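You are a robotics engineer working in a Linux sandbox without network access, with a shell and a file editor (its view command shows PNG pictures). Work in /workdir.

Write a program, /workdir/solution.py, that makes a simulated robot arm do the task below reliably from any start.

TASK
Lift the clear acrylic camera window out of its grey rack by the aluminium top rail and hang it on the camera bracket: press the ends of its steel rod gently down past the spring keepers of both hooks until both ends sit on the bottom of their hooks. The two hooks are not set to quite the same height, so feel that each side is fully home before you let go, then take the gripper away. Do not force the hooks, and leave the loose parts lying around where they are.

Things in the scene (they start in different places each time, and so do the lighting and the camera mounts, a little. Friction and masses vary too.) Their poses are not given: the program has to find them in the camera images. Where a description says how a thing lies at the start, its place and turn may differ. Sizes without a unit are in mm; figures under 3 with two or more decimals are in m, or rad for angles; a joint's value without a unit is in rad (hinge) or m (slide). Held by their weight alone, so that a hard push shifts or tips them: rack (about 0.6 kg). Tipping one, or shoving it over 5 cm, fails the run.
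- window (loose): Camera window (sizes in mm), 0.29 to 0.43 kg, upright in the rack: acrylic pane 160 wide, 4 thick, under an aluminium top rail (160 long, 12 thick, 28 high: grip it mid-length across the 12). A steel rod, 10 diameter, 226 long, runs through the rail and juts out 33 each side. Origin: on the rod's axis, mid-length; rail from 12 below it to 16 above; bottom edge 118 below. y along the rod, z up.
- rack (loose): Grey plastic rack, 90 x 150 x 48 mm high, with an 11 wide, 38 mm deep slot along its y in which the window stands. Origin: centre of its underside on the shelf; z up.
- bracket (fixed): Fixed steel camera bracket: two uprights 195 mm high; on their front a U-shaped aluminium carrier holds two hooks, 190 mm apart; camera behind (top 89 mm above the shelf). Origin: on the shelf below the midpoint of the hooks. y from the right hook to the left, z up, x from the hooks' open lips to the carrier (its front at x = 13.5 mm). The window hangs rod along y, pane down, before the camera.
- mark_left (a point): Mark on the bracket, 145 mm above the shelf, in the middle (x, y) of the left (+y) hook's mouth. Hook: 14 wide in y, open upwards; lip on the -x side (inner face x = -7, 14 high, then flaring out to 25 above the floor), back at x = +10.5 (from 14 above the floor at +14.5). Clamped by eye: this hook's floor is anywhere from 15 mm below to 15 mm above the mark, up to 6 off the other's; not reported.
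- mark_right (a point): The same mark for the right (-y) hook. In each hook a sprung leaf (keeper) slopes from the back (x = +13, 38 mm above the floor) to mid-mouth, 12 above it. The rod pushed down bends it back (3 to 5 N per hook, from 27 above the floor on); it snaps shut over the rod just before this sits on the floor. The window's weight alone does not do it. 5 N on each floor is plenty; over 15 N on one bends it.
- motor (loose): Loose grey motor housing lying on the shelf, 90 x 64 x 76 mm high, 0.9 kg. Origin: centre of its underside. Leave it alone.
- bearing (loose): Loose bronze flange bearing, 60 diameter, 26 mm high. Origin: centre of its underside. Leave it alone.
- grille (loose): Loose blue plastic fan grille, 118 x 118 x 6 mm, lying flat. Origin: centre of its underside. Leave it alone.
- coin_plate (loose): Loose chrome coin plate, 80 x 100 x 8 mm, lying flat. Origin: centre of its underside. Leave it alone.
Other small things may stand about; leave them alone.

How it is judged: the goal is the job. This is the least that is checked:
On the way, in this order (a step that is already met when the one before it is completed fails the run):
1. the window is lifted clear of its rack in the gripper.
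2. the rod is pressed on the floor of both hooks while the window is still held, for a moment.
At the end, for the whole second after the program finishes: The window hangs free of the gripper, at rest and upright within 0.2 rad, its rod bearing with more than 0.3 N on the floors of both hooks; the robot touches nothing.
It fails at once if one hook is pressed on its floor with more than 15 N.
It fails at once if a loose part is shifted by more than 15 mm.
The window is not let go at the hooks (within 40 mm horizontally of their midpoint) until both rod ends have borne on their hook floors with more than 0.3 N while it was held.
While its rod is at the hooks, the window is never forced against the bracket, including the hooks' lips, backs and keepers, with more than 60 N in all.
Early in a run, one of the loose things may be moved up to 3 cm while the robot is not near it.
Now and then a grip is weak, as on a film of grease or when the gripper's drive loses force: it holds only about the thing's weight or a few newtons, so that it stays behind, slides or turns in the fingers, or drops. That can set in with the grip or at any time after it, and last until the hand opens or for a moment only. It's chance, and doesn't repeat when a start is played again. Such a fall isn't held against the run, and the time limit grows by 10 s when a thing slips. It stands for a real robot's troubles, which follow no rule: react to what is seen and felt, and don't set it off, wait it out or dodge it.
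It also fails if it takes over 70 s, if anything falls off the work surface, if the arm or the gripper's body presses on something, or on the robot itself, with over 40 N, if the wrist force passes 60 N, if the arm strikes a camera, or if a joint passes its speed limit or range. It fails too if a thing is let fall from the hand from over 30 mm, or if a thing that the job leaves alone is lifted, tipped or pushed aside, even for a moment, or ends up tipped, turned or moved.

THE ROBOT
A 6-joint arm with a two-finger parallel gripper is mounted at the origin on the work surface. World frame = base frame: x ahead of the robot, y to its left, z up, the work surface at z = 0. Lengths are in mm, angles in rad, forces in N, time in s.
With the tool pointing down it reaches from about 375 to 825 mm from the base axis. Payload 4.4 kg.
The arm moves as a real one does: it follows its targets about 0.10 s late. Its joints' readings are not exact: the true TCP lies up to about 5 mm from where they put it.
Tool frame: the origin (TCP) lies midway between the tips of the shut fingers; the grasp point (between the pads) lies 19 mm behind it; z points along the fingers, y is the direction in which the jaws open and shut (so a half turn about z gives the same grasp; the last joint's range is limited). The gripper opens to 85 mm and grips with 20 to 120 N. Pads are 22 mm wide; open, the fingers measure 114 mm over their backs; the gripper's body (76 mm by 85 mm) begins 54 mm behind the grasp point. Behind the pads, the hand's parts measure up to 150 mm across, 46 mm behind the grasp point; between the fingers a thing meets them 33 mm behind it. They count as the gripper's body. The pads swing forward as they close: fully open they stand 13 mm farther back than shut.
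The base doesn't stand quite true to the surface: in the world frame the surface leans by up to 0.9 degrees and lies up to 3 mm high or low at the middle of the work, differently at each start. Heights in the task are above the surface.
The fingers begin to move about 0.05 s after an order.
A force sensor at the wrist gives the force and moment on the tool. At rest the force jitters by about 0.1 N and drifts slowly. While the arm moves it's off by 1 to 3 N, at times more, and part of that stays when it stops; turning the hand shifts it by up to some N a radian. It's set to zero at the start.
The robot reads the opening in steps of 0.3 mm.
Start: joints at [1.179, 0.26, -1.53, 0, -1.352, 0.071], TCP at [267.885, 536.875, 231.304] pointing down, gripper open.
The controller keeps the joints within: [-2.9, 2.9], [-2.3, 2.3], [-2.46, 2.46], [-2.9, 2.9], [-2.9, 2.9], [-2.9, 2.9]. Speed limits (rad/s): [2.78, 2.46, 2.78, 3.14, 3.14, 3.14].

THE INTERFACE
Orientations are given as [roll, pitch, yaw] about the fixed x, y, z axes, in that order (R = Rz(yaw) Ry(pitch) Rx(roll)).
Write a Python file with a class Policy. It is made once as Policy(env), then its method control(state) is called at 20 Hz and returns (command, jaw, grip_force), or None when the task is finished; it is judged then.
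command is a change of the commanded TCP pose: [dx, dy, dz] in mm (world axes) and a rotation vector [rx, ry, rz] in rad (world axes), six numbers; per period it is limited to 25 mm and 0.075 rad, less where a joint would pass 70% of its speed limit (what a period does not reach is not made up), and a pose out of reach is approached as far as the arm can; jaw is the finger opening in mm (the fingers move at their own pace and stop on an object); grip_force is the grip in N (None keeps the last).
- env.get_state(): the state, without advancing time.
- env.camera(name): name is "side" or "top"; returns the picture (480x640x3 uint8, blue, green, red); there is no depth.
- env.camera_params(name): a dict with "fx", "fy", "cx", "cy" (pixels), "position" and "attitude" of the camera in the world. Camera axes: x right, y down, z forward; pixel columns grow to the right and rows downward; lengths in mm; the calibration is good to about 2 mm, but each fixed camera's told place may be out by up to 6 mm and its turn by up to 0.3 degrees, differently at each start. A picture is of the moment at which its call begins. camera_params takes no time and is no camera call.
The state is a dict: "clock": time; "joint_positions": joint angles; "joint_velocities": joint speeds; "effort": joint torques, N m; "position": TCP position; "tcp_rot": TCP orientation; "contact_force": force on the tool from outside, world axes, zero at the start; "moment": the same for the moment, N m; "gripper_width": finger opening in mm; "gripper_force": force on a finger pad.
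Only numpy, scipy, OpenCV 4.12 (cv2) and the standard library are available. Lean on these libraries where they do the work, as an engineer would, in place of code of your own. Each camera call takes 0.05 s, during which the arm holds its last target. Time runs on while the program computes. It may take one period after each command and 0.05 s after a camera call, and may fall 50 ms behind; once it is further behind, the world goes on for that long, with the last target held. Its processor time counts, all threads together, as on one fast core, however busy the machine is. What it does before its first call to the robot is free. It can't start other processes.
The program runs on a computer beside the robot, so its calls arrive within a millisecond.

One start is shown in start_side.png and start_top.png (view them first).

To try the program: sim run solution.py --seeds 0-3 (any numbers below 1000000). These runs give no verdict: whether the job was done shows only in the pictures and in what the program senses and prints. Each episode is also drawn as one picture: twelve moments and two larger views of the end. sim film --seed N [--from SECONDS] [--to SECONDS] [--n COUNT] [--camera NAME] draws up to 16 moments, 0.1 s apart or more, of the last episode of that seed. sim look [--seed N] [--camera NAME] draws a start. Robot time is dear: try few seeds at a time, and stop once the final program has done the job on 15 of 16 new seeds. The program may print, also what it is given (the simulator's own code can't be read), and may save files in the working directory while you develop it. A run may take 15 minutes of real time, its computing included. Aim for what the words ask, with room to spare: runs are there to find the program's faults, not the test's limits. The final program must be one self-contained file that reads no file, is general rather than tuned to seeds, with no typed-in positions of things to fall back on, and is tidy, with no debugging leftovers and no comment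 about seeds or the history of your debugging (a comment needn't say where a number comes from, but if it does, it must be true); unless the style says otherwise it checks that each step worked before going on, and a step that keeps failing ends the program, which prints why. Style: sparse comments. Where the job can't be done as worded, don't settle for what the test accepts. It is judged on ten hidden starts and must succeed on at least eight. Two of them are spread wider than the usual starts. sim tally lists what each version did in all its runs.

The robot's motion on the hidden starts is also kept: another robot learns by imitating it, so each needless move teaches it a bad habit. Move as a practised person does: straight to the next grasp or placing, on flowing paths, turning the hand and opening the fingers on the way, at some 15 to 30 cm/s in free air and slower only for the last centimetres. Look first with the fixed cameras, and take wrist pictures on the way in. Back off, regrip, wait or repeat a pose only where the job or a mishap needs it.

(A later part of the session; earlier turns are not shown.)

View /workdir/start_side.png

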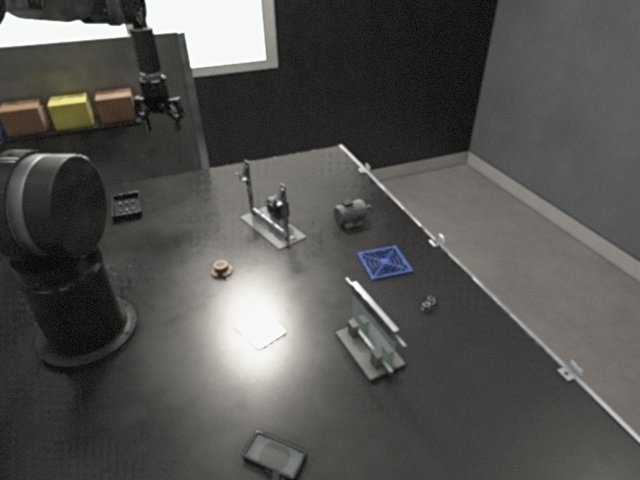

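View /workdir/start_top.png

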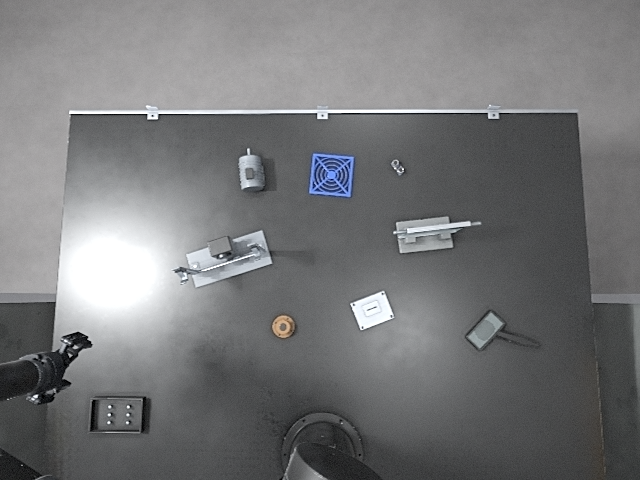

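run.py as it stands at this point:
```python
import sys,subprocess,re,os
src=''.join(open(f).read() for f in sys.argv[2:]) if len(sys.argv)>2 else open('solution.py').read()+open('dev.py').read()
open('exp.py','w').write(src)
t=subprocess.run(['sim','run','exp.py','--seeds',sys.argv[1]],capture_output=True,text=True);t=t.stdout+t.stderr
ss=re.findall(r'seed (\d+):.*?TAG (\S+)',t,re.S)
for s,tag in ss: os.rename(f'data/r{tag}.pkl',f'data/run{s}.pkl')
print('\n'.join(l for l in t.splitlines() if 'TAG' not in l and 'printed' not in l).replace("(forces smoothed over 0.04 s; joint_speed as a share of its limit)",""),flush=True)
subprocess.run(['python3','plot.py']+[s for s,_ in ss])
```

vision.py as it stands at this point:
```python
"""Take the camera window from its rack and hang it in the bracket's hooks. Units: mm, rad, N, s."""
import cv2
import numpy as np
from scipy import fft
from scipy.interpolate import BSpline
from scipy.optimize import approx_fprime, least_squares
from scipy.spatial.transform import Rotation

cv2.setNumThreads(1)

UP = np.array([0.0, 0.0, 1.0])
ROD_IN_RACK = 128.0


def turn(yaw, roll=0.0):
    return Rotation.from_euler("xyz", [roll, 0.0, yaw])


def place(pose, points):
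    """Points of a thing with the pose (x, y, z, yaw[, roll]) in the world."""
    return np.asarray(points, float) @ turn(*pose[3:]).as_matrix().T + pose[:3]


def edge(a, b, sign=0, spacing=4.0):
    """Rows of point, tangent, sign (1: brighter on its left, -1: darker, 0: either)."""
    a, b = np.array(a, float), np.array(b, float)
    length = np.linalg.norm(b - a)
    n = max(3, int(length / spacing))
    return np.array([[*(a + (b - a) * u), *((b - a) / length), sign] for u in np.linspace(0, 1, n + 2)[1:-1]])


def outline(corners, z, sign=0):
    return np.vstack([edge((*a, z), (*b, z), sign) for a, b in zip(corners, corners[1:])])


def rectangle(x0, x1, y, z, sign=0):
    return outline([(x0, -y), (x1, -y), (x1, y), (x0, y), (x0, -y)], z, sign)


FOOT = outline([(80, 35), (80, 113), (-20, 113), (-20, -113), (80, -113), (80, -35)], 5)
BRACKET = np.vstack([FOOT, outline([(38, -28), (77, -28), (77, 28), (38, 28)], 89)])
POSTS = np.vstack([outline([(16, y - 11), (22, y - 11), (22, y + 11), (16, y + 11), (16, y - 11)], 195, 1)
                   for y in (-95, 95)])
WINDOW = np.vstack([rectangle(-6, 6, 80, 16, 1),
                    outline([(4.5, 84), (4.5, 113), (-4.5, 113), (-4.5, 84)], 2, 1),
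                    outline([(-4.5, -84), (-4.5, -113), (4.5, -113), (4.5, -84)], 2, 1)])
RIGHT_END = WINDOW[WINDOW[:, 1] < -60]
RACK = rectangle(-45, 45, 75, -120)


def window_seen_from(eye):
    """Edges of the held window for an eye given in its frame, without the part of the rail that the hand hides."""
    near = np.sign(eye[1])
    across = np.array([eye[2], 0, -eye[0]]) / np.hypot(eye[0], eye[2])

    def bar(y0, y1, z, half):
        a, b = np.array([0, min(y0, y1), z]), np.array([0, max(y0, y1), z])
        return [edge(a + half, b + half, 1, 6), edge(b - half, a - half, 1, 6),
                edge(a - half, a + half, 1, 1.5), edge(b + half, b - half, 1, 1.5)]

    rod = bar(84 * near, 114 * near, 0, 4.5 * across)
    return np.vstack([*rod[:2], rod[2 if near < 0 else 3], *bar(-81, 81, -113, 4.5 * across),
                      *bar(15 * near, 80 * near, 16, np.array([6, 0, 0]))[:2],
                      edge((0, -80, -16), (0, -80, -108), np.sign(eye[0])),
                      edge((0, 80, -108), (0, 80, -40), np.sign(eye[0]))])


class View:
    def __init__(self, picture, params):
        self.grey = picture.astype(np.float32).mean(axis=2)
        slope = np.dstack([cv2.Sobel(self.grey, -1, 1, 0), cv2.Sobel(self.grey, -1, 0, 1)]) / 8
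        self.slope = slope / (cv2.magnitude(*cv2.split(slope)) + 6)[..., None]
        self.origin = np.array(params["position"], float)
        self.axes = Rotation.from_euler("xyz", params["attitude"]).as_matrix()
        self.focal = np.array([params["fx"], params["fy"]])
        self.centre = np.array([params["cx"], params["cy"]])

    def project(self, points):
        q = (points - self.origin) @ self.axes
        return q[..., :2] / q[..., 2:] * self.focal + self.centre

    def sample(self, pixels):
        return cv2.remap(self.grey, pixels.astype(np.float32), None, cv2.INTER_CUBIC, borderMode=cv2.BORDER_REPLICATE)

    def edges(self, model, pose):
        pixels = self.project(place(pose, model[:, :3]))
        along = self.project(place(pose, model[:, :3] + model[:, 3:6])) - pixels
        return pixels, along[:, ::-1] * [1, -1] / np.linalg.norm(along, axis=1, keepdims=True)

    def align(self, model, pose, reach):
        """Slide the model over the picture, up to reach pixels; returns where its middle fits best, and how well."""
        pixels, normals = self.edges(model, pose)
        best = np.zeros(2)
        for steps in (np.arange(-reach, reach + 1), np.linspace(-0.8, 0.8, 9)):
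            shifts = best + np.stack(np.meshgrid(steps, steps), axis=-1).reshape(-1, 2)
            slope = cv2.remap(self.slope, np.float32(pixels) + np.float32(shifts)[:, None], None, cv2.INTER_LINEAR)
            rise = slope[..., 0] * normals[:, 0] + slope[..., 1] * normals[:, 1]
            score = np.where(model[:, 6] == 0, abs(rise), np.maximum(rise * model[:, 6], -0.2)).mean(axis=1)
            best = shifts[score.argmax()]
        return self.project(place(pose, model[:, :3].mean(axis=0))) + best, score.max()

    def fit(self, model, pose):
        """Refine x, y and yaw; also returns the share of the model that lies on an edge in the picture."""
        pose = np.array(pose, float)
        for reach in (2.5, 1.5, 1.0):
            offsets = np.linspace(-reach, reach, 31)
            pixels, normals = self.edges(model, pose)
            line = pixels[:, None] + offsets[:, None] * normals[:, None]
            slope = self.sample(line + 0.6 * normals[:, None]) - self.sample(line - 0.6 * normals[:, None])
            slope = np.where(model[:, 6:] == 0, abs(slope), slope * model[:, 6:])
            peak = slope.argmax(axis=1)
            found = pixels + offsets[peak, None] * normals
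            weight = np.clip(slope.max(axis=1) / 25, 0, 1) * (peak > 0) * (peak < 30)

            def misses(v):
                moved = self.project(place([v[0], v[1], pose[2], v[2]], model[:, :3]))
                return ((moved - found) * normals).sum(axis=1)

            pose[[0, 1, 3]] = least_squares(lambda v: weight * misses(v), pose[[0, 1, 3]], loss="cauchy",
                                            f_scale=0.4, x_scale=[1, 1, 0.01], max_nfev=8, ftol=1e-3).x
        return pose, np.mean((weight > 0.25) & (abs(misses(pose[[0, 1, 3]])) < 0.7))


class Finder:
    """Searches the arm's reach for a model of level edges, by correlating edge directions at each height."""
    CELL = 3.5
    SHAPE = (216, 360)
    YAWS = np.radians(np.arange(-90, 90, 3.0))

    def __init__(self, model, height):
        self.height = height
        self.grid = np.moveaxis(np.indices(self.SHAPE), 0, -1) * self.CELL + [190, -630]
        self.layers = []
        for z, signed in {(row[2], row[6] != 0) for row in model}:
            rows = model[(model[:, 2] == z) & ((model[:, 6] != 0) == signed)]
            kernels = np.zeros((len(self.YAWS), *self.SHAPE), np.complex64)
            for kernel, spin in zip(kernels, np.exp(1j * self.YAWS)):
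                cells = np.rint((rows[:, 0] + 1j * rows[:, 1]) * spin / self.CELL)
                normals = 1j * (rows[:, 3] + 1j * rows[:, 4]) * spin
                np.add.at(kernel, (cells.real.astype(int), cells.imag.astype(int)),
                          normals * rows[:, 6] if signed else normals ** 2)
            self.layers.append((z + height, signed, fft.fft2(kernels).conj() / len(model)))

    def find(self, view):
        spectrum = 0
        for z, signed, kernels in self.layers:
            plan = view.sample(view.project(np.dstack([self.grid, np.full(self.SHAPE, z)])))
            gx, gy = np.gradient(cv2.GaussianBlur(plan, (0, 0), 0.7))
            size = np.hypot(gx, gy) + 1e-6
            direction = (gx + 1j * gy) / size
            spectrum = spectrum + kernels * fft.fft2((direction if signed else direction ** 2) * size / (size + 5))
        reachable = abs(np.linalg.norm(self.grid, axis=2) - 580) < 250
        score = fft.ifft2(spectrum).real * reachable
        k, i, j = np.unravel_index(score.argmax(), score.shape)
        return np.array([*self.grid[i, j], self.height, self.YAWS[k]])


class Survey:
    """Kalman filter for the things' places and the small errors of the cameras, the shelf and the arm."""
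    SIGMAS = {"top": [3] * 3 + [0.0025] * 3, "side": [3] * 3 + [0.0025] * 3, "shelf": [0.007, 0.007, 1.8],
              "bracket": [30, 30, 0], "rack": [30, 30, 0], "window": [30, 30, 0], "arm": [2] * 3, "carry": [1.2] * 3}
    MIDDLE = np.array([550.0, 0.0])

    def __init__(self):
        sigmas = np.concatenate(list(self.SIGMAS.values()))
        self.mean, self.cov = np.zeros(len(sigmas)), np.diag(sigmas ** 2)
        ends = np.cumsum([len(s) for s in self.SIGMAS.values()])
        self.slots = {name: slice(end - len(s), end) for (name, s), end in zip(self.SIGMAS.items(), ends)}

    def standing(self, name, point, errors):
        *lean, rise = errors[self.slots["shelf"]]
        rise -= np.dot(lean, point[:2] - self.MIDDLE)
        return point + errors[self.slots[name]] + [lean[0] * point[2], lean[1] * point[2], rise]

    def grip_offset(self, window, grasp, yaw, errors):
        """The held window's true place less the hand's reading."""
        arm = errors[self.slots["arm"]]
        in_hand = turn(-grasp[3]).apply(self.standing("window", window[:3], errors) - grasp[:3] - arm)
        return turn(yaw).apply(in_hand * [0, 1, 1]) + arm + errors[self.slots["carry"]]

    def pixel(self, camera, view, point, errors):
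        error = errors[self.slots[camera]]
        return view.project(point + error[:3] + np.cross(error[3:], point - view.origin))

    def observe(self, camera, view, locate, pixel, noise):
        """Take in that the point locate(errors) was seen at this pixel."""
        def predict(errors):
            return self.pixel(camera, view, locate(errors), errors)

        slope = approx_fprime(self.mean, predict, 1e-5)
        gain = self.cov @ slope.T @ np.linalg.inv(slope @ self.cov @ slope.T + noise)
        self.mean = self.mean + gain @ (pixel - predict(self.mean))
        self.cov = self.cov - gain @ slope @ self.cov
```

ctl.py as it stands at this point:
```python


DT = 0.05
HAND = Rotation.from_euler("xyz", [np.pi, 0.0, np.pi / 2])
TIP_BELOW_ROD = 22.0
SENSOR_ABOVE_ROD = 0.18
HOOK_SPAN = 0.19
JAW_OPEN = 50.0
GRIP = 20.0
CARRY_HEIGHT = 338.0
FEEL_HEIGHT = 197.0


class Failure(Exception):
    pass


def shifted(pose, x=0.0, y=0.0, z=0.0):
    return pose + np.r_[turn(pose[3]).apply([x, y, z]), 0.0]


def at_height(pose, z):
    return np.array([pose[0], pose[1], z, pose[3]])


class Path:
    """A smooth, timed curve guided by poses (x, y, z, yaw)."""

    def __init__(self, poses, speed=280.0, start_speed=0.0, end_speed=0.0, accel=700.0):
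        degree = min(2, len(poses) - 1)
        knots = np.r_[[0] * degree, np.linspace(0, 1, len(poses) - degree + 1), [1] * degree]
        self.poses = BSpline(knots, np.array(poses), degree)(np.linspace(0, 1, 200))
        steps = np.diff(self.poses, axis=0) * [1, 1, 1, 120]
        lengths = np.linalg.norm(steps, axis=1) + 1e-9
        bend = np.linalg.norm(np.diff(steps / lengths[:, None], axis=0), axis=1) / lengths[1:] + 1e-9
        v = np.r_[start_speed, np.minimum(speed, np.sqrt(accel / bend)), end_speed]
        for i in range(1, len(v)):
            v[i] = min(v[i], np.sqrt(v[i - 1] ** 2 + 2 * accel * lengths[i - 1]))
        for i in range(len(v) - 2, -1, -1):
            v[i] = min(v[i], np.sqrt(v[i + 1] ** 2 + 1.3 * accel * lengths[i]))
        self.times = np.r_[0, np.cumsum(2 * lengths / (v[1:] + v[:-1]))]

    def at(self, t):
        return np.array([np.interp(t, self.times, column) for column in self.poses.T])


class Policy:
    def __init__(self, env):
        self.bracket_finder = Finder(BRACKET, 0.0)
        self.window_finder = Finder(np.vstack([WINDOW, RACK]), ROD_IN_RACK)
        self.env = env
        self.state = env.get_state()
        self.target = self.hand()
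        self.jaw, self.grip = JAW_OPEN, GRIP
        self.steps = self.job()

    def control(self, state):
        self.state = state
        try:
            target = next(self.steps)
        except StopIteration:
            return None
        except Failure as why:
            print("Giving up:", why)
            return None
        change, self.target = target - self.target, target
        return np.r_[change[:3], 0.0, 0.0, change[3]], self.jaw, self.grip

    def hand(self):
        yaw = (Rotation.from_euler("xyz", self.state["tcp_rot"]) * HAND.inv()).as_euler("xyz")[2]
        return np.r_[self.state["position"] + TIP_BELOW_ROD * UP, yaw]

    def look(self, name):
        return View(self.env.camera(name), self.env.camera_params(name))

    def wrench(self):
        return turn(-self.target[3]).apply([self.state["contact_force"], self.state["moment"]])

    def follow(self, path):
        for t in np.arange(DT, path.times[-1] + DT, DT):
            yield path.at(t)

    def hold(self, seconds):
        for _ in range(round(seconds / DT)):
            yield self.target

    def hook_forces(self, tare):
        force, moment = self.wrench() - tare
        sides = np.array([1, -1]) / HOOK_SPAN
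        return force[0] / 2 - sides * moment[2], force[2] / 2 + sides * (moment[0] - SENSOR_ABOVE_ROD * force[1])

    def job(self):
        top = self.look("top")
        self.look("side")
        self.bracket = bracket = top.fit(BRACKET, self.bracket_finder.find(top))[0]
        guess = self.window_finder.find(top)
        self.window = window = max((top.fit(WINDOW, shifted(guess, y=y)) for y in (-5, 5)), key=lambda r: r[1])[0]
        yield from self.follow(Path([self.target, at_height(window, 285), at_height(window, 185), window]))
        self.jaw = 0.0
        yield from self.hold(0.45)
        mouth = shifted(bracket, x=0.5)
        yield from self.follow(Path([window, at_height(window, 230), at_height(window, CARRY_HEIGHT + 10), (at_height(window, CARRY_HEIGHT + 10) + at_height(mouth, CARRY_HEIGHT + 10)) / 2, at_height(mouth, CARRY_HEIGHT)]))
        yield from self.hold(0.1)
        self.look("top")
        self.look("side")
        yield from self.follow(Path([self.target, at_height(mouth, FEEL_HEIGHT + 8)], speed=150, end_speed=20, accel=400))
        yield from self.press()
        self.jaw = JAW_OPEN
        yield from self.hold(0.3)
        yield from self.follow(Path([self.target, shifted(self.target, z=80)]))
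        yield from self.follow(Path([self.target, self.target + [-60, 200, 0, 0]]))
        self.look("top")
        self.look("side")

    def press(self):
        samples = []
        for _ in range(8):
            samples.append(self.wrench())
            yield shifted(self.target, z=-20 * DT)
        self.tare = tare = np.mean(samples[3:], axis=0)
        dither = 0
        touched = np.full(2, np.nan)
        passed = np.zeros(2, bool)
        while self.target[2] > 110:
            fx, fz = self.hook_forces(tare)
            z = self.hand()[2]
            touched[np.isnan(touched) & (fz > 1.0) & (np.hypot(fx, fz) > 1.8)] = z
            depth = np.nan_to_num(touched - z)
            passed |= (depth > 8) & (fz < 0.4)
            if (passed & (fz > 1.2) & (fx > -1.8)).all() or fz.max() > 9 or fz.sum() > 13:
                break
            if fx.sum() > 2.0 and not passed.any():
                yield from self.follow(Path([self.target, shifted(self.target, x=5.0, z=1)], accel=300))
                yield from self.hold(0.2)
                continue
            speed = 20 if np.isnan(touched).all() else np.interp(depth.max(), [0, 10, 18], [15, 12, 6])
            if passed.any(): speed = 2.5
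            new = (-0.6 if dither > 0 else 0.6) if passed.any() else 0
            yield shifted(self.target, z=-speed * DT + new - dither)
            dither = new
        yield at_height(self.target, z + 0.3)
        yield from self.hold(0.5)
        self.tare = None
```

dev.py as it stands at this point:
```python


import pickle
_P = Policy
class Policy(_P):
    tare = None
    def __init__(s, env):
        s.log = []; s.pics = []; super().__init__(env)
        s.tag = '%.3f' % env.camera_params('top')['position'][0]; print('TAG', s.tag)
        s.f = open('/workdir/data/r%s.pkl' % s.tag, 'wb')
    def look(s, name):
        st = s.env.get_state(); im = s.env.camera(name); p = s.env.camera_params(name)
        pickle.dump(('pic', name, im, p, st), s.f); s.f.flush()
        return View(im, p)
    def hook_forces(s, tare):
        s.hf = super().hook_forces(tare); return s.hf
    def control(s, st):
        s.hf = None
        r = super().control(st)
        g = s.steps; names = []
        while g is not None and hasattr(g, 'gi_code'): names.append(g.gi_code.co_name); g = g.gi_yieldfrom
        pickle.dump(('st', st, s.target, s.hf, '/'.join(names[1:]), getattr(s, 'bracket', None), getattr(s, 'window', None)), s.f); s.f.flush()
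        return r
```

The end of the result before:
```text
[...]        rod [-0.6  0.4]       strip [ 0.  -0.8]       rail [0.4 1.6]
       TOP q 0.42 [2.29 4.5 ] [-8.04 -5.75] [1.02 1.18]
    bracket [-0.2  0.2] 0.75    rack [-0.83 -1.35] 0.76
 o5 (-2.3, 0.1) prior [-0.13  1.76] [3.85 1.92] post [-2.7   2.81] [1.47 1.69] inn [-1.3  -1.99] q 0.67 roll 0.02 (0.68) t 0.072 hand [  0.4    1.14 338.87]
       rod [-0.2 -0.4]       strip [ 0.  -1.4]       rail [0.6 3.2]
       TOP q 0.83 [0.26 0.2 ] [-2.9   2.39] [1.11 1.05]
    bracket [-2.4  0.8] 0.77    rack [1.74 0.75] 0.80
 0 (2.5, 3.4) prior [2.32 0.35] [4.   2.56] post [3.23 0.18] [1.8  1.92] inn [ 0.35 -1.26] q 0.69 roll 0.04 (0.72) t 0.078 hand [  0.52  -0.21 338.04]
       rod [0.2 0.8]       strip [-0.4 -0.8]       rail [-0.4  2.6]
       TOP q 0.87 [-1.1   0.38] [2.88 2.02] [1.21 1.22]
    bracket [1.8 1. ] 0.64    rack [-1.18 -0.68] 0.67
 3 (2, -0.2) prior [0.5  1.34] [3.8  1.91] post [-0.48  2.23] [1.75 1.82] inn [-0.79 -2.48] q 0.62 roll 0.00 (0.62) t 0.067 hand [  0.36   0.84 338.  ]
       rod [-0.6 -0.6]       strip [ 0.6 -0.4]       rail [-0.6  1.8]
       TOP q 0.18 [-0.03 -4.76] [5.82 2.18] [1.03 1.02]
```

```bash
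cd /workdir; cat > solution.py <<'E'
"""Take the camera window from its rack and hang it in the bracket's hooks.

Units: mm, rad, N, s. A pose is (x, y, z, yaw, roll); the hand's pose is that of a window held as intended.
"""
from collections import deque

import cv2
import numpy as np
from scipy import fft
from scipy.interpolate import BSpline
from scipy.optimize import approx_fprime, least_squares
from scipy.spatial.transform import Rotation

cv2.setNumThreads(1)

DT = 0.05
ATTEMPTS = 3
JAW_OPEN = 52.0
GRIP = 20.0  # light, so that the window can pivot between the pads and settle on both floors
TIP_BELOW_ROD = 25.0
SENSOR_ABOVE_ROD = 177.0
HOOK_SPAN = 190.0
WEIGHT = 3.5

# Heights of the rod's axis above the shelf.
ROD_IN_RACK = 128.0
ROD_CARRIED = 362.0
ROD_OVER_HOOKS = 338.0
ROD_OVER_KEEPERS = 200.0
ROD_ON_KEEPERS = 174.0
ROD_IN_HOOKS = 150.0
ROD_LOWEST = 112.0


class Failure(Exception):
    pass


class Slipped(Exception):
    pass


def turn(yaw, roll=0.0):
    return Rotation.from_euler("xyz", [roll, 0.0, yaw])


def place(pose, points):
    return np.asarray(points, float) @ turn(*pose[3:]).as_matrix().T + pose[:3]


def shifted(pose, x=0.0, y=0.0, z=0.0, yaw=0.0, roll=0.0):
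    return pose + np.r_[turn(pose[3]).apply([x, y, z]), yaw, roll]


def at_height(pose, z):
    return shifted(pose, z=z - pose[2])


def edge(a, b, sign=0, spacing=4.0):
    """Model rows of point, tangent and sign (1: brighter on its left, -1: darker, 0: either)."""
    a, b = np.array(a, float), np.array(b, float)
    length = np.linalg.norm(b - a)
    points = np.linspace(a, b, max(3, int(length / spacing)) + 2)[1:-1]
    return np.array([[*point, *((b - a) / length), sign] for point in points])


def outline(corners, z, sign=0):
    return np.vstack([edge((*a, z), (*b, z), sign) for a, b in zip(corners, corners[1:])])


def rectangle(x0, x1, y0, y1, z, sign=0):
    return outline([(x0, y0), (x1, y0), (x1, y1), (x0, y1), (x0, y0)], z, sign)


def middle(model, pose):
    return place(pose, model[:, :3].mean(axis=0))


FOOT = outline([(80, 35), (80, 113), (-20, 113), (-20, -113), (80, -113), (80, -35)], 5)
BRACKET = np.vstack([FOOT, outline([(38, -28), (77, -28), (77, 28), (38, 28)], 89)])
UPRIGHT_TOPS = np.vstack([rectangle(16, 22, y - 11, y + 11, 195, 1) for y in (-95, 95)])
WINDOW = np.vstack([rectangle(-6, 6, -80, 80, 16, 1),
                    outline([(4.5, 84), (4.5, 113), (-4.5, 113), (-4.5, 84)], 2, 1),
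                    outline([(-4.5, -84), (-4.5, -113), (4.5, -113), (4.5, -84)], 2, 1)])
RIGHT_END = WINDOW[WINDOW[:, 1] < -60]
RACK = rectangle(-45, 45, -75, 75, 8 - ROD_IN_RACK)


def held_window(eye):
    """Edges of the window that show beside and below the hand, for an eye given in the window's frame."""
    across = 4.5 * np.array([eye[2], 0, -eye[0]]) / np.hypot(eye[0], eye[2])

    def bar(y0, y1, z):
        a, b = np.array([0, y0, z]), np.array([0, y1, z])
        return [edge(a + across, b + across, 1, 6), edge(b - across, a - across, 1, 6),
                edge(a - across, a + across, 1, 1.5), edge(b + across, b - across, 1, 1.5)]

    return np.vstack([*bar(-114, -84, 0)[:3], *bar(-80, -15, 11)[:2], *bar(-81, 81, -111),
                      edge((0, -80, -16), (0, -80, -106), np.sign(eye[0])),
                      edge((0, 80, -106), (0, 80, -40), np.sign(eye[0]))])


class View:
    def __init__(self, camera, picture, params):
        self.camera = camera
        self.grey = cv2.cvtColor(picture.astype(np.float32), cv2.COLOR_BGR2GRAY)
        gx, gy = cv2.Sobel(self.grey, -1, 1, 0, scale=1 / 8), cv2.Sobel(self.grey, -1, 0, 1, scale=1 / 8)
        size = cv2.magnitude(gx, gy) + 6
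        self.slope = cv2.merge([gx / size, gy / size])
        self.origin = np.array(params["position"], float)
        self.axes = Rotation.from_euler("xyz", params["attitude"]).as_matrix()
        self.focal = np.array([params["fx"], params["fy"]])
        self.centre = np.array([params["cx"], params["cy"]])

    def project(self, points):
        q = (points - self.origin) @ self.axes
        return q[..., :2] / q[..., 2:] * self.focal + self.centre

    def sample(self, pixels):
        return cv2.remap(self.grey, np.float32(pixels), None, cv2.INTER_CUBIC, borderMode=cv2.BORDER_REPLICATE)

    def edges(self, model, pose):
        pixels = self.project(place(pose, model[:, :3]))
        along = self.project(place(pose, model[:, :3] + model[:, 3:6])) - pixels
        return pixels, along[:, ::-1] * [1, -1] / np.linalg.norm(along, axis=1, keepdims=True)

    def align(self, model, pose, reach):
        """Slide the model up to reach pixels over the picture; returns its middle's best pixel, and a score to 1."""
        pixels, normals = self.edges(model, pose)
        best = np.zeros(2)
        for steps in (np.arange(-reach, reach + 1), np.linspace(-0.8, 0.8, 9)):
            shifts = best + np.stack(np.meshgrid(steps, steps), axis=-1).reshape(-1, 2)
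            slope = cv2.remap(self.slope, np.float32(pixels) + np.float32(shifts)[:, None], None, cv2.INTER_LINEAR)
            rise = slope[..., 0] * normals[:, 0] + slope[..., 1] * normals[:, 1]
            score = np.where(model[:, 6] == 0, abs(rise), np.maximum(rise * model[:, 6], -0.2)).mean(axis=1)
            best = shifts[score.argmax()]
        return self.project(middle(model, pose)) + best, score.max()

    def fit(self, model, pose):
        """Refine x, y and yaw; also returns the share of the model that lies on edges in the picture."""
        pose, free = np.array(pose, float), [0, 1, 3]
        for reach in (2.5, 1.5, 1.0):
            offsets = np.linspace(-reach, reach, 31)
            pixels, normals = self.edges(model, pose)
            line = pixels[:, None] + offsets[:, None] * normals[:, None]
            rise = self.sample(line + 0.6 * normals[:, None]) - self.sample(line - 0.6 * normals[:, None])
            rise = np.where(model[:, 6:] == 0, abs(rise), rise * model[:, 6:])
            offset = offsets[rise.argmax(axis=1)]
            weight = np.clip(rise.max(axis=1) / 25, 0, 1) * (abs(offset) < reach)

            def misses(v):
                moved = self.project(place([v[0], v[1], pose[2], v[2]], model[:, :3]))
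                return ((moved - pixels) * normals).sum(axis=1) - offset

            pose[free] = least_squares(lambda v: weight * misses(v), pose[free], loss="cauchy", f_scale=0.4,
                                       x_scale=[1, 1, 0.01], max_nfev=8, ftol=1e-3).x
        return pose, np.mean((weight > 0.25) & (abs(misses(pose[free])) < 0.7))

    def track(self, model, pose, reach, turns=(0.0,)):
        """Find a model that stands near this pose, at the same height."""
        poses = [shifted(pose, yaw=yaw) for yaw in turns]
        pose, pixel, _ = max(((p, *self.align(model, p, reach)) for p in poses), key=lambda found: found[2])
        start = middle(model, pose)
        ray = self.axes @ np.r_[(pixel - self.centre) / self.focal, 1]
        pose[:3] += self.origin + ray * (start[2] - self.origin[2]) / ray[2] - start
        return self.fit(model, pose)


class Finder:
    """Searches the arm's reach for a model of level edges, by correlating edge directions at each height."""
    CELL = 3.5
    SHAPE = (216, 360)
    YAWS = np.radians(np.arange(-90, 90, 3.0))

    def __init__(self, model, height):
        self.height = height
        self.grid = np.moveaxis(np.indices(self.SHAPE), 0, -1) * self.CELL + [190, -630]
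        self.reachable = abs(np.linalg.norm(self.grid, axis=2) - 580) < 250
        self.layers = []
        for z, signed in {(row[2], row[6] != 0) for row in model}:
            rows = model[(model[:, 2] == z) & ((model[:, 6] != 0) == signed)]
            kernels = np.zeros((len(self.YAWS), *self.SHAPE), np.complex64)
            for kernel, spin in zip(kernels, np.exp(1j * self.YAWS)):
                cells = np.rint((rows[:, 0] + 1j * rows[:, 1]) * spin / self.CELL)
                normals = 1j * (rows[:, 3] + 1j * rows[:, 4]) * spin
                np.add.at(kernel, (cells.real.astype(int), cells.imag.astype(int)),
                          normals * rows[:, 6] if signed else normals ** 2)
            self.layers.append((z + height, signed, fft.fft2(kernels).conj()))

    def find(self, view):
        spectrum = 0
        for z, signed, kernels in self.layers:
            plan = view.sample(view.project(np.dstack([self.grid, np.full(self.SHAPE, z)])))
            gx, gy = np.gradient(cv2.GaussianBlur(plan, (0, 0), 0.7))
            size = np.hypot(gx, gy) + 1e-6
            direction = (gx + 1j * gy) / size
            spectrum = spectrum + kernels * fft.fft2((direction if signed else direction ** 2) * size / (size + 5))
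        score = fft.ifft2(spectrum).real * self.reachable
        k, i, j = np.unravel_index(score.argmax(), score.shape)
        return np.array([*self.grid[i, j], self.height, self.YAWS[k], 0.0])


class Survey:
    """Kalman filter for the errors in the things' places, the cameras, the shelf, the arm and the grip."""
    SIGMAS = {"bracket": [30, 30, 0], "rack": [30, 30, 0], "window": [30, 30, 0],
              "top": [3] * 3 + [0.0025] * 3, "side": [3] * 3 + [0.0025] * 3, "shelf": [0.007, 0.007, 1.8],
              "arm": [2, 2, 2], "carry": [1.2, 1.2, 8]}
    SHELF_MIDDLE = np.array([550.0, 0.0])

    def __init__(self):
        sigmas = np.concatenate(list(self.SIGMAS.values()))
        self.mean, self.cov = np.zeros(len(sigmas)), np.diag(sigmas ** 2)
        ends = np.cumsum([len(s) for s in self.SIGMAS.values()])
        self.slots = {name: slice(end - len(s), end) for (name, s), end in zip(self.SIGMAS.items(), ends)}

    def doubt(self, name, sigmas):
        self.cov[self.slots[name], self.slots[name]] += np.diag(np.square(sigmas))

    def standing(self, name, point, errors):
        """True place of a point on a thing that stands on the shelf."""
        *lean, rise = errors[self.slots["shelf"]]
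        rise -= np.dot(lean, point[:2] - self.SHELF_MIDDLE)
        return point + errors[self.slots[name]] + [lean[0] * point[2], lean[1] * point[2], rise]

    def held(self, window, grasp, yaw, carried, errors):
        """True place of the held window less the hand's reading."""
        arm = errors[self.slots["arm"]]
        in_hand = turn(-grasp[3]).apply(self.standing("window", window[:3], errors) - grasp[:3] - arm)
        return turn(yaw).apply(in_hand * [0, 1, 1]) + arm + carried * errors[self.slots["carry"]]

    def observe(self, view, locate, pixel, sigma):
        """Take in that the point locate(errors) was seen at this pixel."""
        def predict(errors):
            point, camera = locate(errors), errors[self.slots[view.camera]]
            return view.project(point + camera[:3] + np.cross(camera[3:], point - view.origin))

        slope = approx_fprime(self.mean, predict, 1e-5)
        gain = self.cov @ slope.T @ np.linalg.inv(slope @ self.cov @ slope.T + np.eye(2) * sigma ** 2)
        self.mean = self.mean + gain @ (pixel - predict(self.mean))
        self.cov = self.cov - gain @ slope @ self.cov

    def observe_standing(self, view, name, model, pose, reach):
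        pixel, score = view.align(model, pose, reach) if reach else (view.project(middle(model, pose)), 1.0)
        if score > 0.45:
            point = middle(model, pose)
            self.observe(view, lambda errors: self.standing(name, point, errors), pixel, 0.3 / score)


class Path:
    """A smooth, timed curve from the first pose to the last, guided by those between."""

    def __init__(self, poses, speed=280.0, start_speed=0.0, accel=700.0):
        degree = min(2, len(poses) - 1)
        knots = np.r_[[0] * degree, np.linspace(0, 1, len(poses) - degree + 1), [1] * degree]
        self.poses = BSpline(knots, np.array(poses), degree)(np.linspace(0, 1, 200))
        steps = np.diff(self.poses, axis=0) * [1, 1, 1, 220, 400]
        lengths = np.linalg.norm(steps, axis=1) + 1e-9
        bend = np.linalg.norm(np.diff(steps / lengths[:, None], axis=0), axis=1) / lengths[1:] + 1e-9
        v = np.r_[start_speed, np.minimum(speed, np.sqrt(accel / bend)), 0.0]
        for i in range(1, len(v)):
            v[i] = min(v[i], np.sqrt(v[i - 1] ** 2 + 2 * accel * lengths[i - 1]))
        for i in reversed(range(len(v) - 1)):
            v[i] = min(v[i], np.sqrt(v[i + 1] ** 2 + 1.3 * accel * lengths[i]))
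        self.times = np.r_[0, np.cumsum(2 * lengths / (v[1:] + v[:-1]))]

    def __iter__(self):
        for t in np.arange(DT, self.times[-1] + DT, DT):
            yield np.array([np.interp(t, self.times, column) for column in self.poses.T])


class Policy:
    """The job is a generator that yields the hand's target pose for each period."""

    def __init__(self, env):
        self.bracket_finder = Finder(BRACKET, 0.0)
        self.window_finder = Finder(np.vstack([WINDOW, RACK]), ROD_IN_RACK)
        self.env = env
        self.jaw = JAW_OPEN
        self.steps = self.job()

    def control(self, state):
        self.state = state
        try:
            new = next(self.steps)
        except StopIteration:
            return None
        except Failure as why:
            print("Giving up:", why)
            return None
        old, self.target = self.target, new
        tip = [0, 0, -TIP_BELOW_ROD]
        rotation = turn(*new[3:]) * turn(*old[3:]).inv()
        return np.r_[place(new, tip) - place(old, tip), rotation.as_rotvec()], self.jaw, GRIP

    def job(self):
        self.find_things()
        self.choose_wrist()
        self.start = self.target = self.hand()
        yield from self.fetch()
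        yield from self.hang()
        yield from self.let_go()

    # Sensing

    def hand(self):
        rotation = Rotation.from_euler("xyz", self.state["tcp_rot"]) * self.tool.inv()
        roll, _, yaw = rotation.as_euler("xyz")
        return np.r_[self.state["position"] + rotation.apply([0, 0, TIP_BELOW_ROD]), yaw, roll]

    def wrench(self):
        return turn(-self.target[3]).apply([self.state["contact_force"], self.state["moment"]])

    def hook_forces(self, tare):
        """Forces along the bracket's x and upwards, each for the rod's left and right end."""
        force, moment = (self.wrench() - tare) * [[1], [1000]]
        sides = np.array([1, -1]) / HOOK_SPAN
        return force[0] / 2 - sides * moment[2], force[2] / 2 + sides * (moment[0] - SENSOR_ABOVE_ROD * force[1])

    def holding(self):
        return 8 < self.state["gripper_width"] < 16

    def firm(self):
        return self.holding() and self.state["gripper_force"] > GRIP / 2

    def look(self, camera):
        self.state = self.env.get_state()
        return View(camera, self.env.camera(camera), self.env.camera_params(camera))

    def find_things(self):
        top, side = self.look("top"), self.look("side")
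        self.bracket, share = top.fit(BRACKET, self.bracket_finder.find(top))
        if share < 0.45:
            raise Failure("the bracket is not to be seen")
        guess = self.window_finder.find(top)
        self.window, share = top.track(WINDOW, guess, 5)
        self.rack, rack_share = top.track(RACK, self.window, 5)
        if share < 0.5 or share + rack_share < 1.05:
            raise Failure("no window is to be seen upright in the rack")
        self.survey = Survey()
        for name, model, pose in (("bracket", FOOT, self.bracket), ("rack", RACK, self.rack)):
            self.survey.observe_standing(top, name, model, pose, 0)
            self.survey.observe_standing(side, name, model, pose, 8)
        self.survey.observe_standing(top, "window", WINDOW, self.window, 0)
        self.survey.observe_standing(top, "bracket", UPRIGHT_TOPS, self.bracket, 2)
        self.first_side = side

    def follow_rack(self):
        """Look whether the rack was moved since the first pictures, and move the window's pose with it."""
        side = self.look("side")
        before, score_before = self.first_side.align(RACK, self.rack, 8)
        now, score = side.align(RACK, self.rack, 8)
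        if np.linalg.norm(now - before) < 1 and score > 0.8 * score_before:
            return False
        old, old_share = self.first_side.track(RACK, self.rack, 8)
        new, new_share = side.track(RACK, old, 16, np.linspace(-0.24, 0.24, 7))
        if min(old_share, new_share) < 0.5:
            return False
        in_rack = turn(-self.rack[3]).apply((self.window - self.rack)[:3])
        self.rack = self.rack + new - old
        self.window = np.r_[place(self.rack, in_rack), (self.window + new - old)[3:]]
        self.survey.doubt("window", [2, 2, 0])
        return True

    def observe_held(self, view, model, pose, pixel, score, carried):
        point = middle(model, pose)
        self.survey.observe(view, lambda errors: point + self.survey.held(self.window, self.grasp, pose[3], carried,
                                                                          errors), pixel, 0.35 / score)

    def sight_right_end(self, top, hand, carried):
        """The arm hides most of the held window from above, and sometimes this end too."""
        pixel, score = top.align(RIGHT_END, hand, 6)
        if score > 0.65:
            self.observe_held(top, RIGHT_END, hand, pixel, score, carried)

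    def sight_window(self):
        """Measure how the window hangs in the hand over the hooks; returns the hand's roll that levels it."""
        top, top_hand = self.look("top"), self.hand()
        side, hand = self.look("side"), self.hand()
        model = held_window(turn(-hand[3]).apply(side.origin - hand[:3]))
        sunk = shifted(hand, z=-12)
        roll, pixel, score = max(((r, *side.align(model, shifted(sunk, roll=r), 12))
                                  for r in np.linspace(-0.3, 0.3, 21)),
                                 key=lambda found: found[2] - 0.07 * (abs(found[0]) > 0.01))
        if score < 0.35:
            roll = 0.0
        else:
            self.observe_held(side, model, shifted(hand, roll=roll), pixel, score, True)
        self.sight_right_end(top, shifted(top_hand, roll=roll), True)
        return -roll

    def grasp_pose(self):
        survey = self.survey
        place_now = survey.standing("window", self.window[:3], survey.mean)
        return np.r_[place_now - survey.mean[survey.slots["arm"]], self.window[3:]]

    def hook_pose(self, height):
        """The hand's pose that puts the rod at this height, plumb over the middle of the hooks' floors."""
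        survey = self.survey
        seat = survey.standing("bracket", place(self.bracket, [1, 0, ROD_IN_HOOKS]), survey.mean)
        offset = survey.held(self.window, self.grasp, self.bracket[3], True, survey.mean)
        return shifted(np.r_[seat - offset, self.bracket[3:]], z=height - ROD_IN_HOOKS)

    # Moving

    def open_jaws(self):
        self.jaw = JAW_OPEN
        for _ in range(40):
            yield self.target
            if self.state["gripper_width"] > 24:
                return
        raise Failure("the fingers do not open")

    def close_jaws(self):
        self.jaw = 0.0
        for _ in range(16):
            yield self.target
            if self.firm():
                return True
        return False

    def fetch(self):
        for _ in range(ATTEMPTS):
            if (yield from self.reach()) and (yield from self.pick()):
                return
            self.jaw = JAW_OPEN
            yield from Path([self.target, at_height(self.target, max(self.target[2], 300)), self.start])
            self.find_things()
        raise Failure("the window could not be lifted out of its rack")

    def reach(self):
        grasp = self.grasp_pose()
        way = iter(Path([self.target, shifted(grasp, z=160), shifted(grasp, z=60), grasp]))
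        for pose in way:
            yield pose
            if np.linalg.norm((pose - grasp)[:3]) < 125:
                break
        if self.follow_rack():
            grasp = self.grasp_pose()
            way = Path([self.target, shifted(grasp, z=80), shifted(grasp, z=45), grasp])
        tare = self.wrench()
        for pose in way:
            yield pose
            if (self.wrench() - tare)[0, 2] > 10:
                print("The hand met something over the rack.")
                return False
        return True

    def pick(self):
        """Grip the rail and carry the window over the hooks; grips again if it stays behind in the slot."""
        grasp = self.target
        for _ in range(ATTEMPTS):
            if (yield from self.close_jaws()):
                top, self.grasp = self.look("top"), self.hand()
                self.sight_right_end(top, self.grasp, False)
                over = self.hook_pose(ROD_OVER_HOOKS)
                for pose in Path([grasp, shifted(grasp, z=100), at_height(grasp, ROD_CARRIED),
                                  at_height(0.85 * over + 0.15 * grasp, ROD_CARRIED), over]):
                    yield pose
                    lifted = self.hand()[2] - grasp[2]
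                    if not (self.firm() if lifted < 10 else self.holding()):
                        break
                else:
                    return True
                print("The window slipped in the fingers.")
                if lifted > 85:
                    return False
                if self.holding():
                    yield from Path([self.target, grasp], speed=60)
            elif not self.holding():
                print("The fingers missed the rail.")
                return False
            self.survey.doubt("window", [2, 2, 0])
            yield from self.open_jaws()
            yield from Path([self.target, grasp], speed=120)
        return False

    def hang(self):
        aside = np.zeros(2)
        for _ in range(ATTEMPTS):
            roll = self.sight_window()
            over = shifted(self.hook_pose(ROD_OVER_HOOKS), *aside, roll=roll)
            try:
                hindrance = yield from self.insert(over)
            except Slipped:
                print("The window slipped out of the fingers at the hooks.")
                hindrance = yield from self.press_again(over)
            if hindrance is None:
                return
            print("The window caught on the bracket.")
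            aside += hindrance
            self.survey.doubt("carry", [0.5, 2, 5])
            yield from Path([self.target, at_height(self.target, over[2])], speed=150)
        raise Failure("the window keeps catching on the bracket")

    def insert(self, over):
        """Lower the window until the rod is felt, and press it home. Returns None, or a shift (x, y) to try."""
        if abs(over[4] - self.target[4]) > 0.01 or over[2] > self.target[2] + 12:
            yield from Path([self.target, over])
        shelf = over[2] - ROD_OVER_HOOKS
        recent, speed = deque([self.wrench()] * 4, maxlen=11), 0.0
        while self.target[2] > shelf + ROD_LOWEST:
            if not self.holding():
                raise Slipped
            recent.append(self.wrench())
            tare = np.median(list(recent)[:-4], axis=0)
            fx, fz = self.hook_forces(tare)
            room = self.hand()[2] - shelf - ROD_OVER_KEEPERS
            if room > 40 and fz.max() > 3:
                return np.array([0, 4 * np.sign(fz[1] - fz[0])])
            if room <= 40 and ((fz > 1) & (np.hypot(fx, fz) > (2 if room < 5 else 3))).any():
                return (yield from self.press(tare, shelf))
            speed = min(speed + 400 * DT, 150, np.sqrt(22 ** 2 + 450 * max(room - 0.15 * speed, 0)))
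            drift = (over - self.target) * [1, 1, 0, 0, 0]
            yield shifted(self.target + np.clip(0.4 * drift, -1.5, 1.5), z=-speed * DT)
        raise Failure("the rod did not meet the hooks")

    def press(self, tare, shelf, regripped=False):
        """Press on until each end's keeper has given way and that end bears on its floor."""
        first = self.hand()[2]
        touched, passed = np.zeros(2, bool), np.full(2, regripped)
        enough = 4.0 if regripped else 2.0
        dither, sidesteps = 0.0, 0
        while self.target[2] > shelf + ROD_LOWEST:
            if not self.holding():
                raise Slipped
            fx, fz = self.hook_forces(tare)
            depth = first - self.hand()[2]
            passed |= touched & (fz < 0.3) & (depth > 8)
            touched |= fz > 1.2
            blocked = fz.sum() > 13 or fz.max() > 9
            if not passed.any() and sidesteps < 3 and (fx.sum() > 2 and fz.sum() > 3 or fx.sum() < -14):
                # The rod rides on a lip's flare or on a keeper's root.
                sidesteps += 1
                step = shifted(at_height(self.target, self.hand()[2]), x=4.5 * np.sign(fx.sum()))
                yield from np.linspace(self.target, step, 4)[1:]
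                yield from [step] * 8
                first, touched[:] = first + 4 * (fx.sum() > 0), False
            elif blocked or passed.all() and fz.min() > enough and (fx.min() > -2 or fz.min() > 4):
                yield at_height(self.target, self.hand()[2] + 0.5)
                dither, loads = 0.0, []
                for _ in range(6):
                    yield self.target
                    loads.append(self.hook_forces(tare)[1])
                self.loads = np.mean(loads[2:], axis=0)
                if self.loads.min() > 0.75 * enough and (passed.all() or passed.any() and depth > 16 or depth > 21):
                    return None
                if not passed.any():
                    return np.array([0, 4 * np.sign(fz[1] - fz[0])])
                if self.loads.max() > 9:
                    raise Failure("one end of the rod is jammed short of its hook's floor")
            elif passed.all():
                # A small dither of the target keeps the joints from sticking and then lurching into the floors.
                last, dither = dither, -0.8 if dither > 0 else 0.8
                yield shifted(self.target, z=dither - last - 2.5 * DT)
            else:
                speed = 4.0 if passed.any() else np.interp(depth, [0, 7, 13], [16, 12, 6.5])
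                yield shifted(self.target, z=-speed * DT)
        raise Failure("the hooks' floors were not felt")

    def press_again(self, over):
        """Take hold of a window that has dropped into the hooks, and press it home."""
        yield from self.open_jaws()
        shelf = self.grasp[2] - ROD_IN_RACK
        tare = self.wrench()
        if self.target[2] > shelf + ROD_ON_KEEPERS:
            for pose in Path([self.target, at_height(over * [1, 1, 1, 1, 0], shelf + ROD_ON_KEEPERS)], 120, accel=150):
                yield pose
                if (self.wrench() - tare)[0, 2] > 5:
                    yield from Path([self.target, shifted(self.target, z=12)])
                    break
        yield from [self.target] * 4
        tare = self.wrench() - [[0, 0, WEIGHT], [0, 0, 0]]
        yield from self.close_jaws()
        try:
            return (yield from self.press(tare, shelf, regripped=True))
        except Slipped:
            raise Failure("the dropped window could not be gripped at the hooks") from None

    def let_go(self):
        yield from self.open_jaws()
        yield self.target
        tare = self.wrench()
        for pose in Path([self.target, shifted(self.target, z=100)]):
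            yield pose
            if abs((self.wrench() - tare)[0, 2]) > 10:
                raise Failure("the open hand is caught on the window")
        print("Hung: the hooks' floors bore %.1f N (left) and %.1f N (right) before letting go." % tuple(self.loads))
E
python3 - <<'E'
t=open('dev.py').read()
t=t.replace("st = s.env.get_state(); im","s.state = st = s.env.get_state(); im").replace("View(im, p)","View(name, im, p)")
t+='''    def observe_held(s, view, model, pose, pixel, score, carried):
        a = s.hook_pose(0); super().observe_held(view, model, pose, pixel, score, carried)
        s.notes = getattr(s, 'notes', '') + ' | %s%d %.2f r%.2f %s' % (view.camera, carried, score, pose[4], turn(-a[3]).apply((s.hook_pose(0) - a)[:3]).round(1))
    def follow_rack(s):
        w = s.window; r = super().follow_rack()
        if r: print('RACK MOVED', (s.window - w).round(2))
        return r
    def let_go(s):
        print(s.notes); h = s.hand()
        yield from super().let_go()
        px = []
        for i in range(10):
            v = s.look('side'); m = held_window(turn(-h[3]).apply(v.origin - h[:3]))
            px.append(np.r_[v.align(m, h, 8)])
        print('after: spread', np.ptp(px, axis=0).round(1), 'score %.2f' % px[0][2])
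'''
open('dev.py','w').write(t)
E
sed -i 's/-.18\*F/-.177*F/; s/\[2\]+22/[2]+25/' plot.py
python3 run.py 1,2,4,6,15,28 | grep -v drawn
```

View /workdir/pics/plot.png

```text
seed 1: stopped at 0.10 s: the program stopped with an error, or used up its computing time (0.1 s)
  peaks : {'wrist_N': 0.01, 'joint_speed': 0.0}
    Traceback (most recent call last):
      File "/workdir/exp.py", line 606, in control
        r = super().control(st)
      File "/workdir/exp.py", line 284, in control
        new = next(self.steps)
      File "/workdir/exp.py", line 297, in job
        self.choose_wrist()
        ^^^^^^^^^^^^^^^^^
    AttributeError: 'Policy' object has no attribute 'choose_wrist'
seed 2: stopped at 0.10 s: the program stopped with an error, or used up its computing time (0.1 s)
  peaks : {'wrist_N': 0.04, 'joint_speed': 0.0}
    Traceback (most recent call last):
      File "/workdir/exp.py", line 606, in control
        r = super().control(st)
      File "/workdir/exp.py", line 284, in control
        new = next(self.steps)
      File "/workdir/exp.py", line 297, in job
        self.choose_wrist()
        ^^^^^^^^^^^^^^^^^
    AttributeError: 'Policy' object has no attribute 'choose_wrist'
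seed 4: stopped at 0.10 s: the program stopped with an error, or used up its computing time (0.1 s)
  peaks : {'wrist_N': 0.02, 'joint_speed': 0.0}
    Traceback (most recent call last):
      File "/workdir/exp.py", line 606, in control
        r = super().control(st)
      File "/workdir/exp.py", line 284, in control
        new = next(self.steps)
      File "/workdir/exp.py", line 297, in job
        self.choose_wrist()
        ^^^^^^^^^^^^^^^^^
    AttributeError: 'Policy' object has no attribute 'choose_wrist'
seed 6: stopped at 0.10 s: the program stopped with an error, or used up its computing time (0.1 s)
  peaks : {'wrist_N': 0.01, 'joint_speed': 0.0}
    Traceback (most recent call last):
      File "/workdir/exp.py", line 606, in control
        r = super().control(st)
      File "/workdir/exp.py", line 284, in control
        new = next(self.steps)
      File "/workdir/exp.py", line 297, in job
        self.choose_wrist()
        ^^^^^^^^^^^^^^^^^
    AttributeError: 'Policy' object has no attribute 'choose_wrist'
seed 15: stopped at 0.10 s: the program stopped with an error, or used up its computing time (0.1 s)
  peaks : {'wrist_N': 0.02, 'joint_speed': 0.0}
    Traceback (most recent call last):
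      File "/workdir/exp.py", line 606, in control
        r = super().control(st)
      File "/workdir/exp.py", line 284, in control
        new = next(self.steps)
      File "/workdir/exp.py", line 297, in job
        self.choose_wrist()
        ^^^^^^^^^^^^^^^^^
    AttributeError: 'Policy' object has no attribute 'choose_wrist'
seed 28: stopped at 0.10 s: the program stopped with an error, or used up its computing time (0.1 s)
  peaks : {'wrist_N': 0.03, 'joint_speed': 0.0}
    Traceback (most recent call last):
      File "/workdir/exp.py", line 606, in control
        r = super().control(st)
      File "/workdir/exp.py", line 284, in control
        new = next(self.steps)
      File "/workdir/exp.py", line 297, in job
        self.choose_wrist()
        ^^^^^^^^^^^^^^^^^
    AttributeError: 'Policy' object has no attribute 'choose_wrist'
6 run
```

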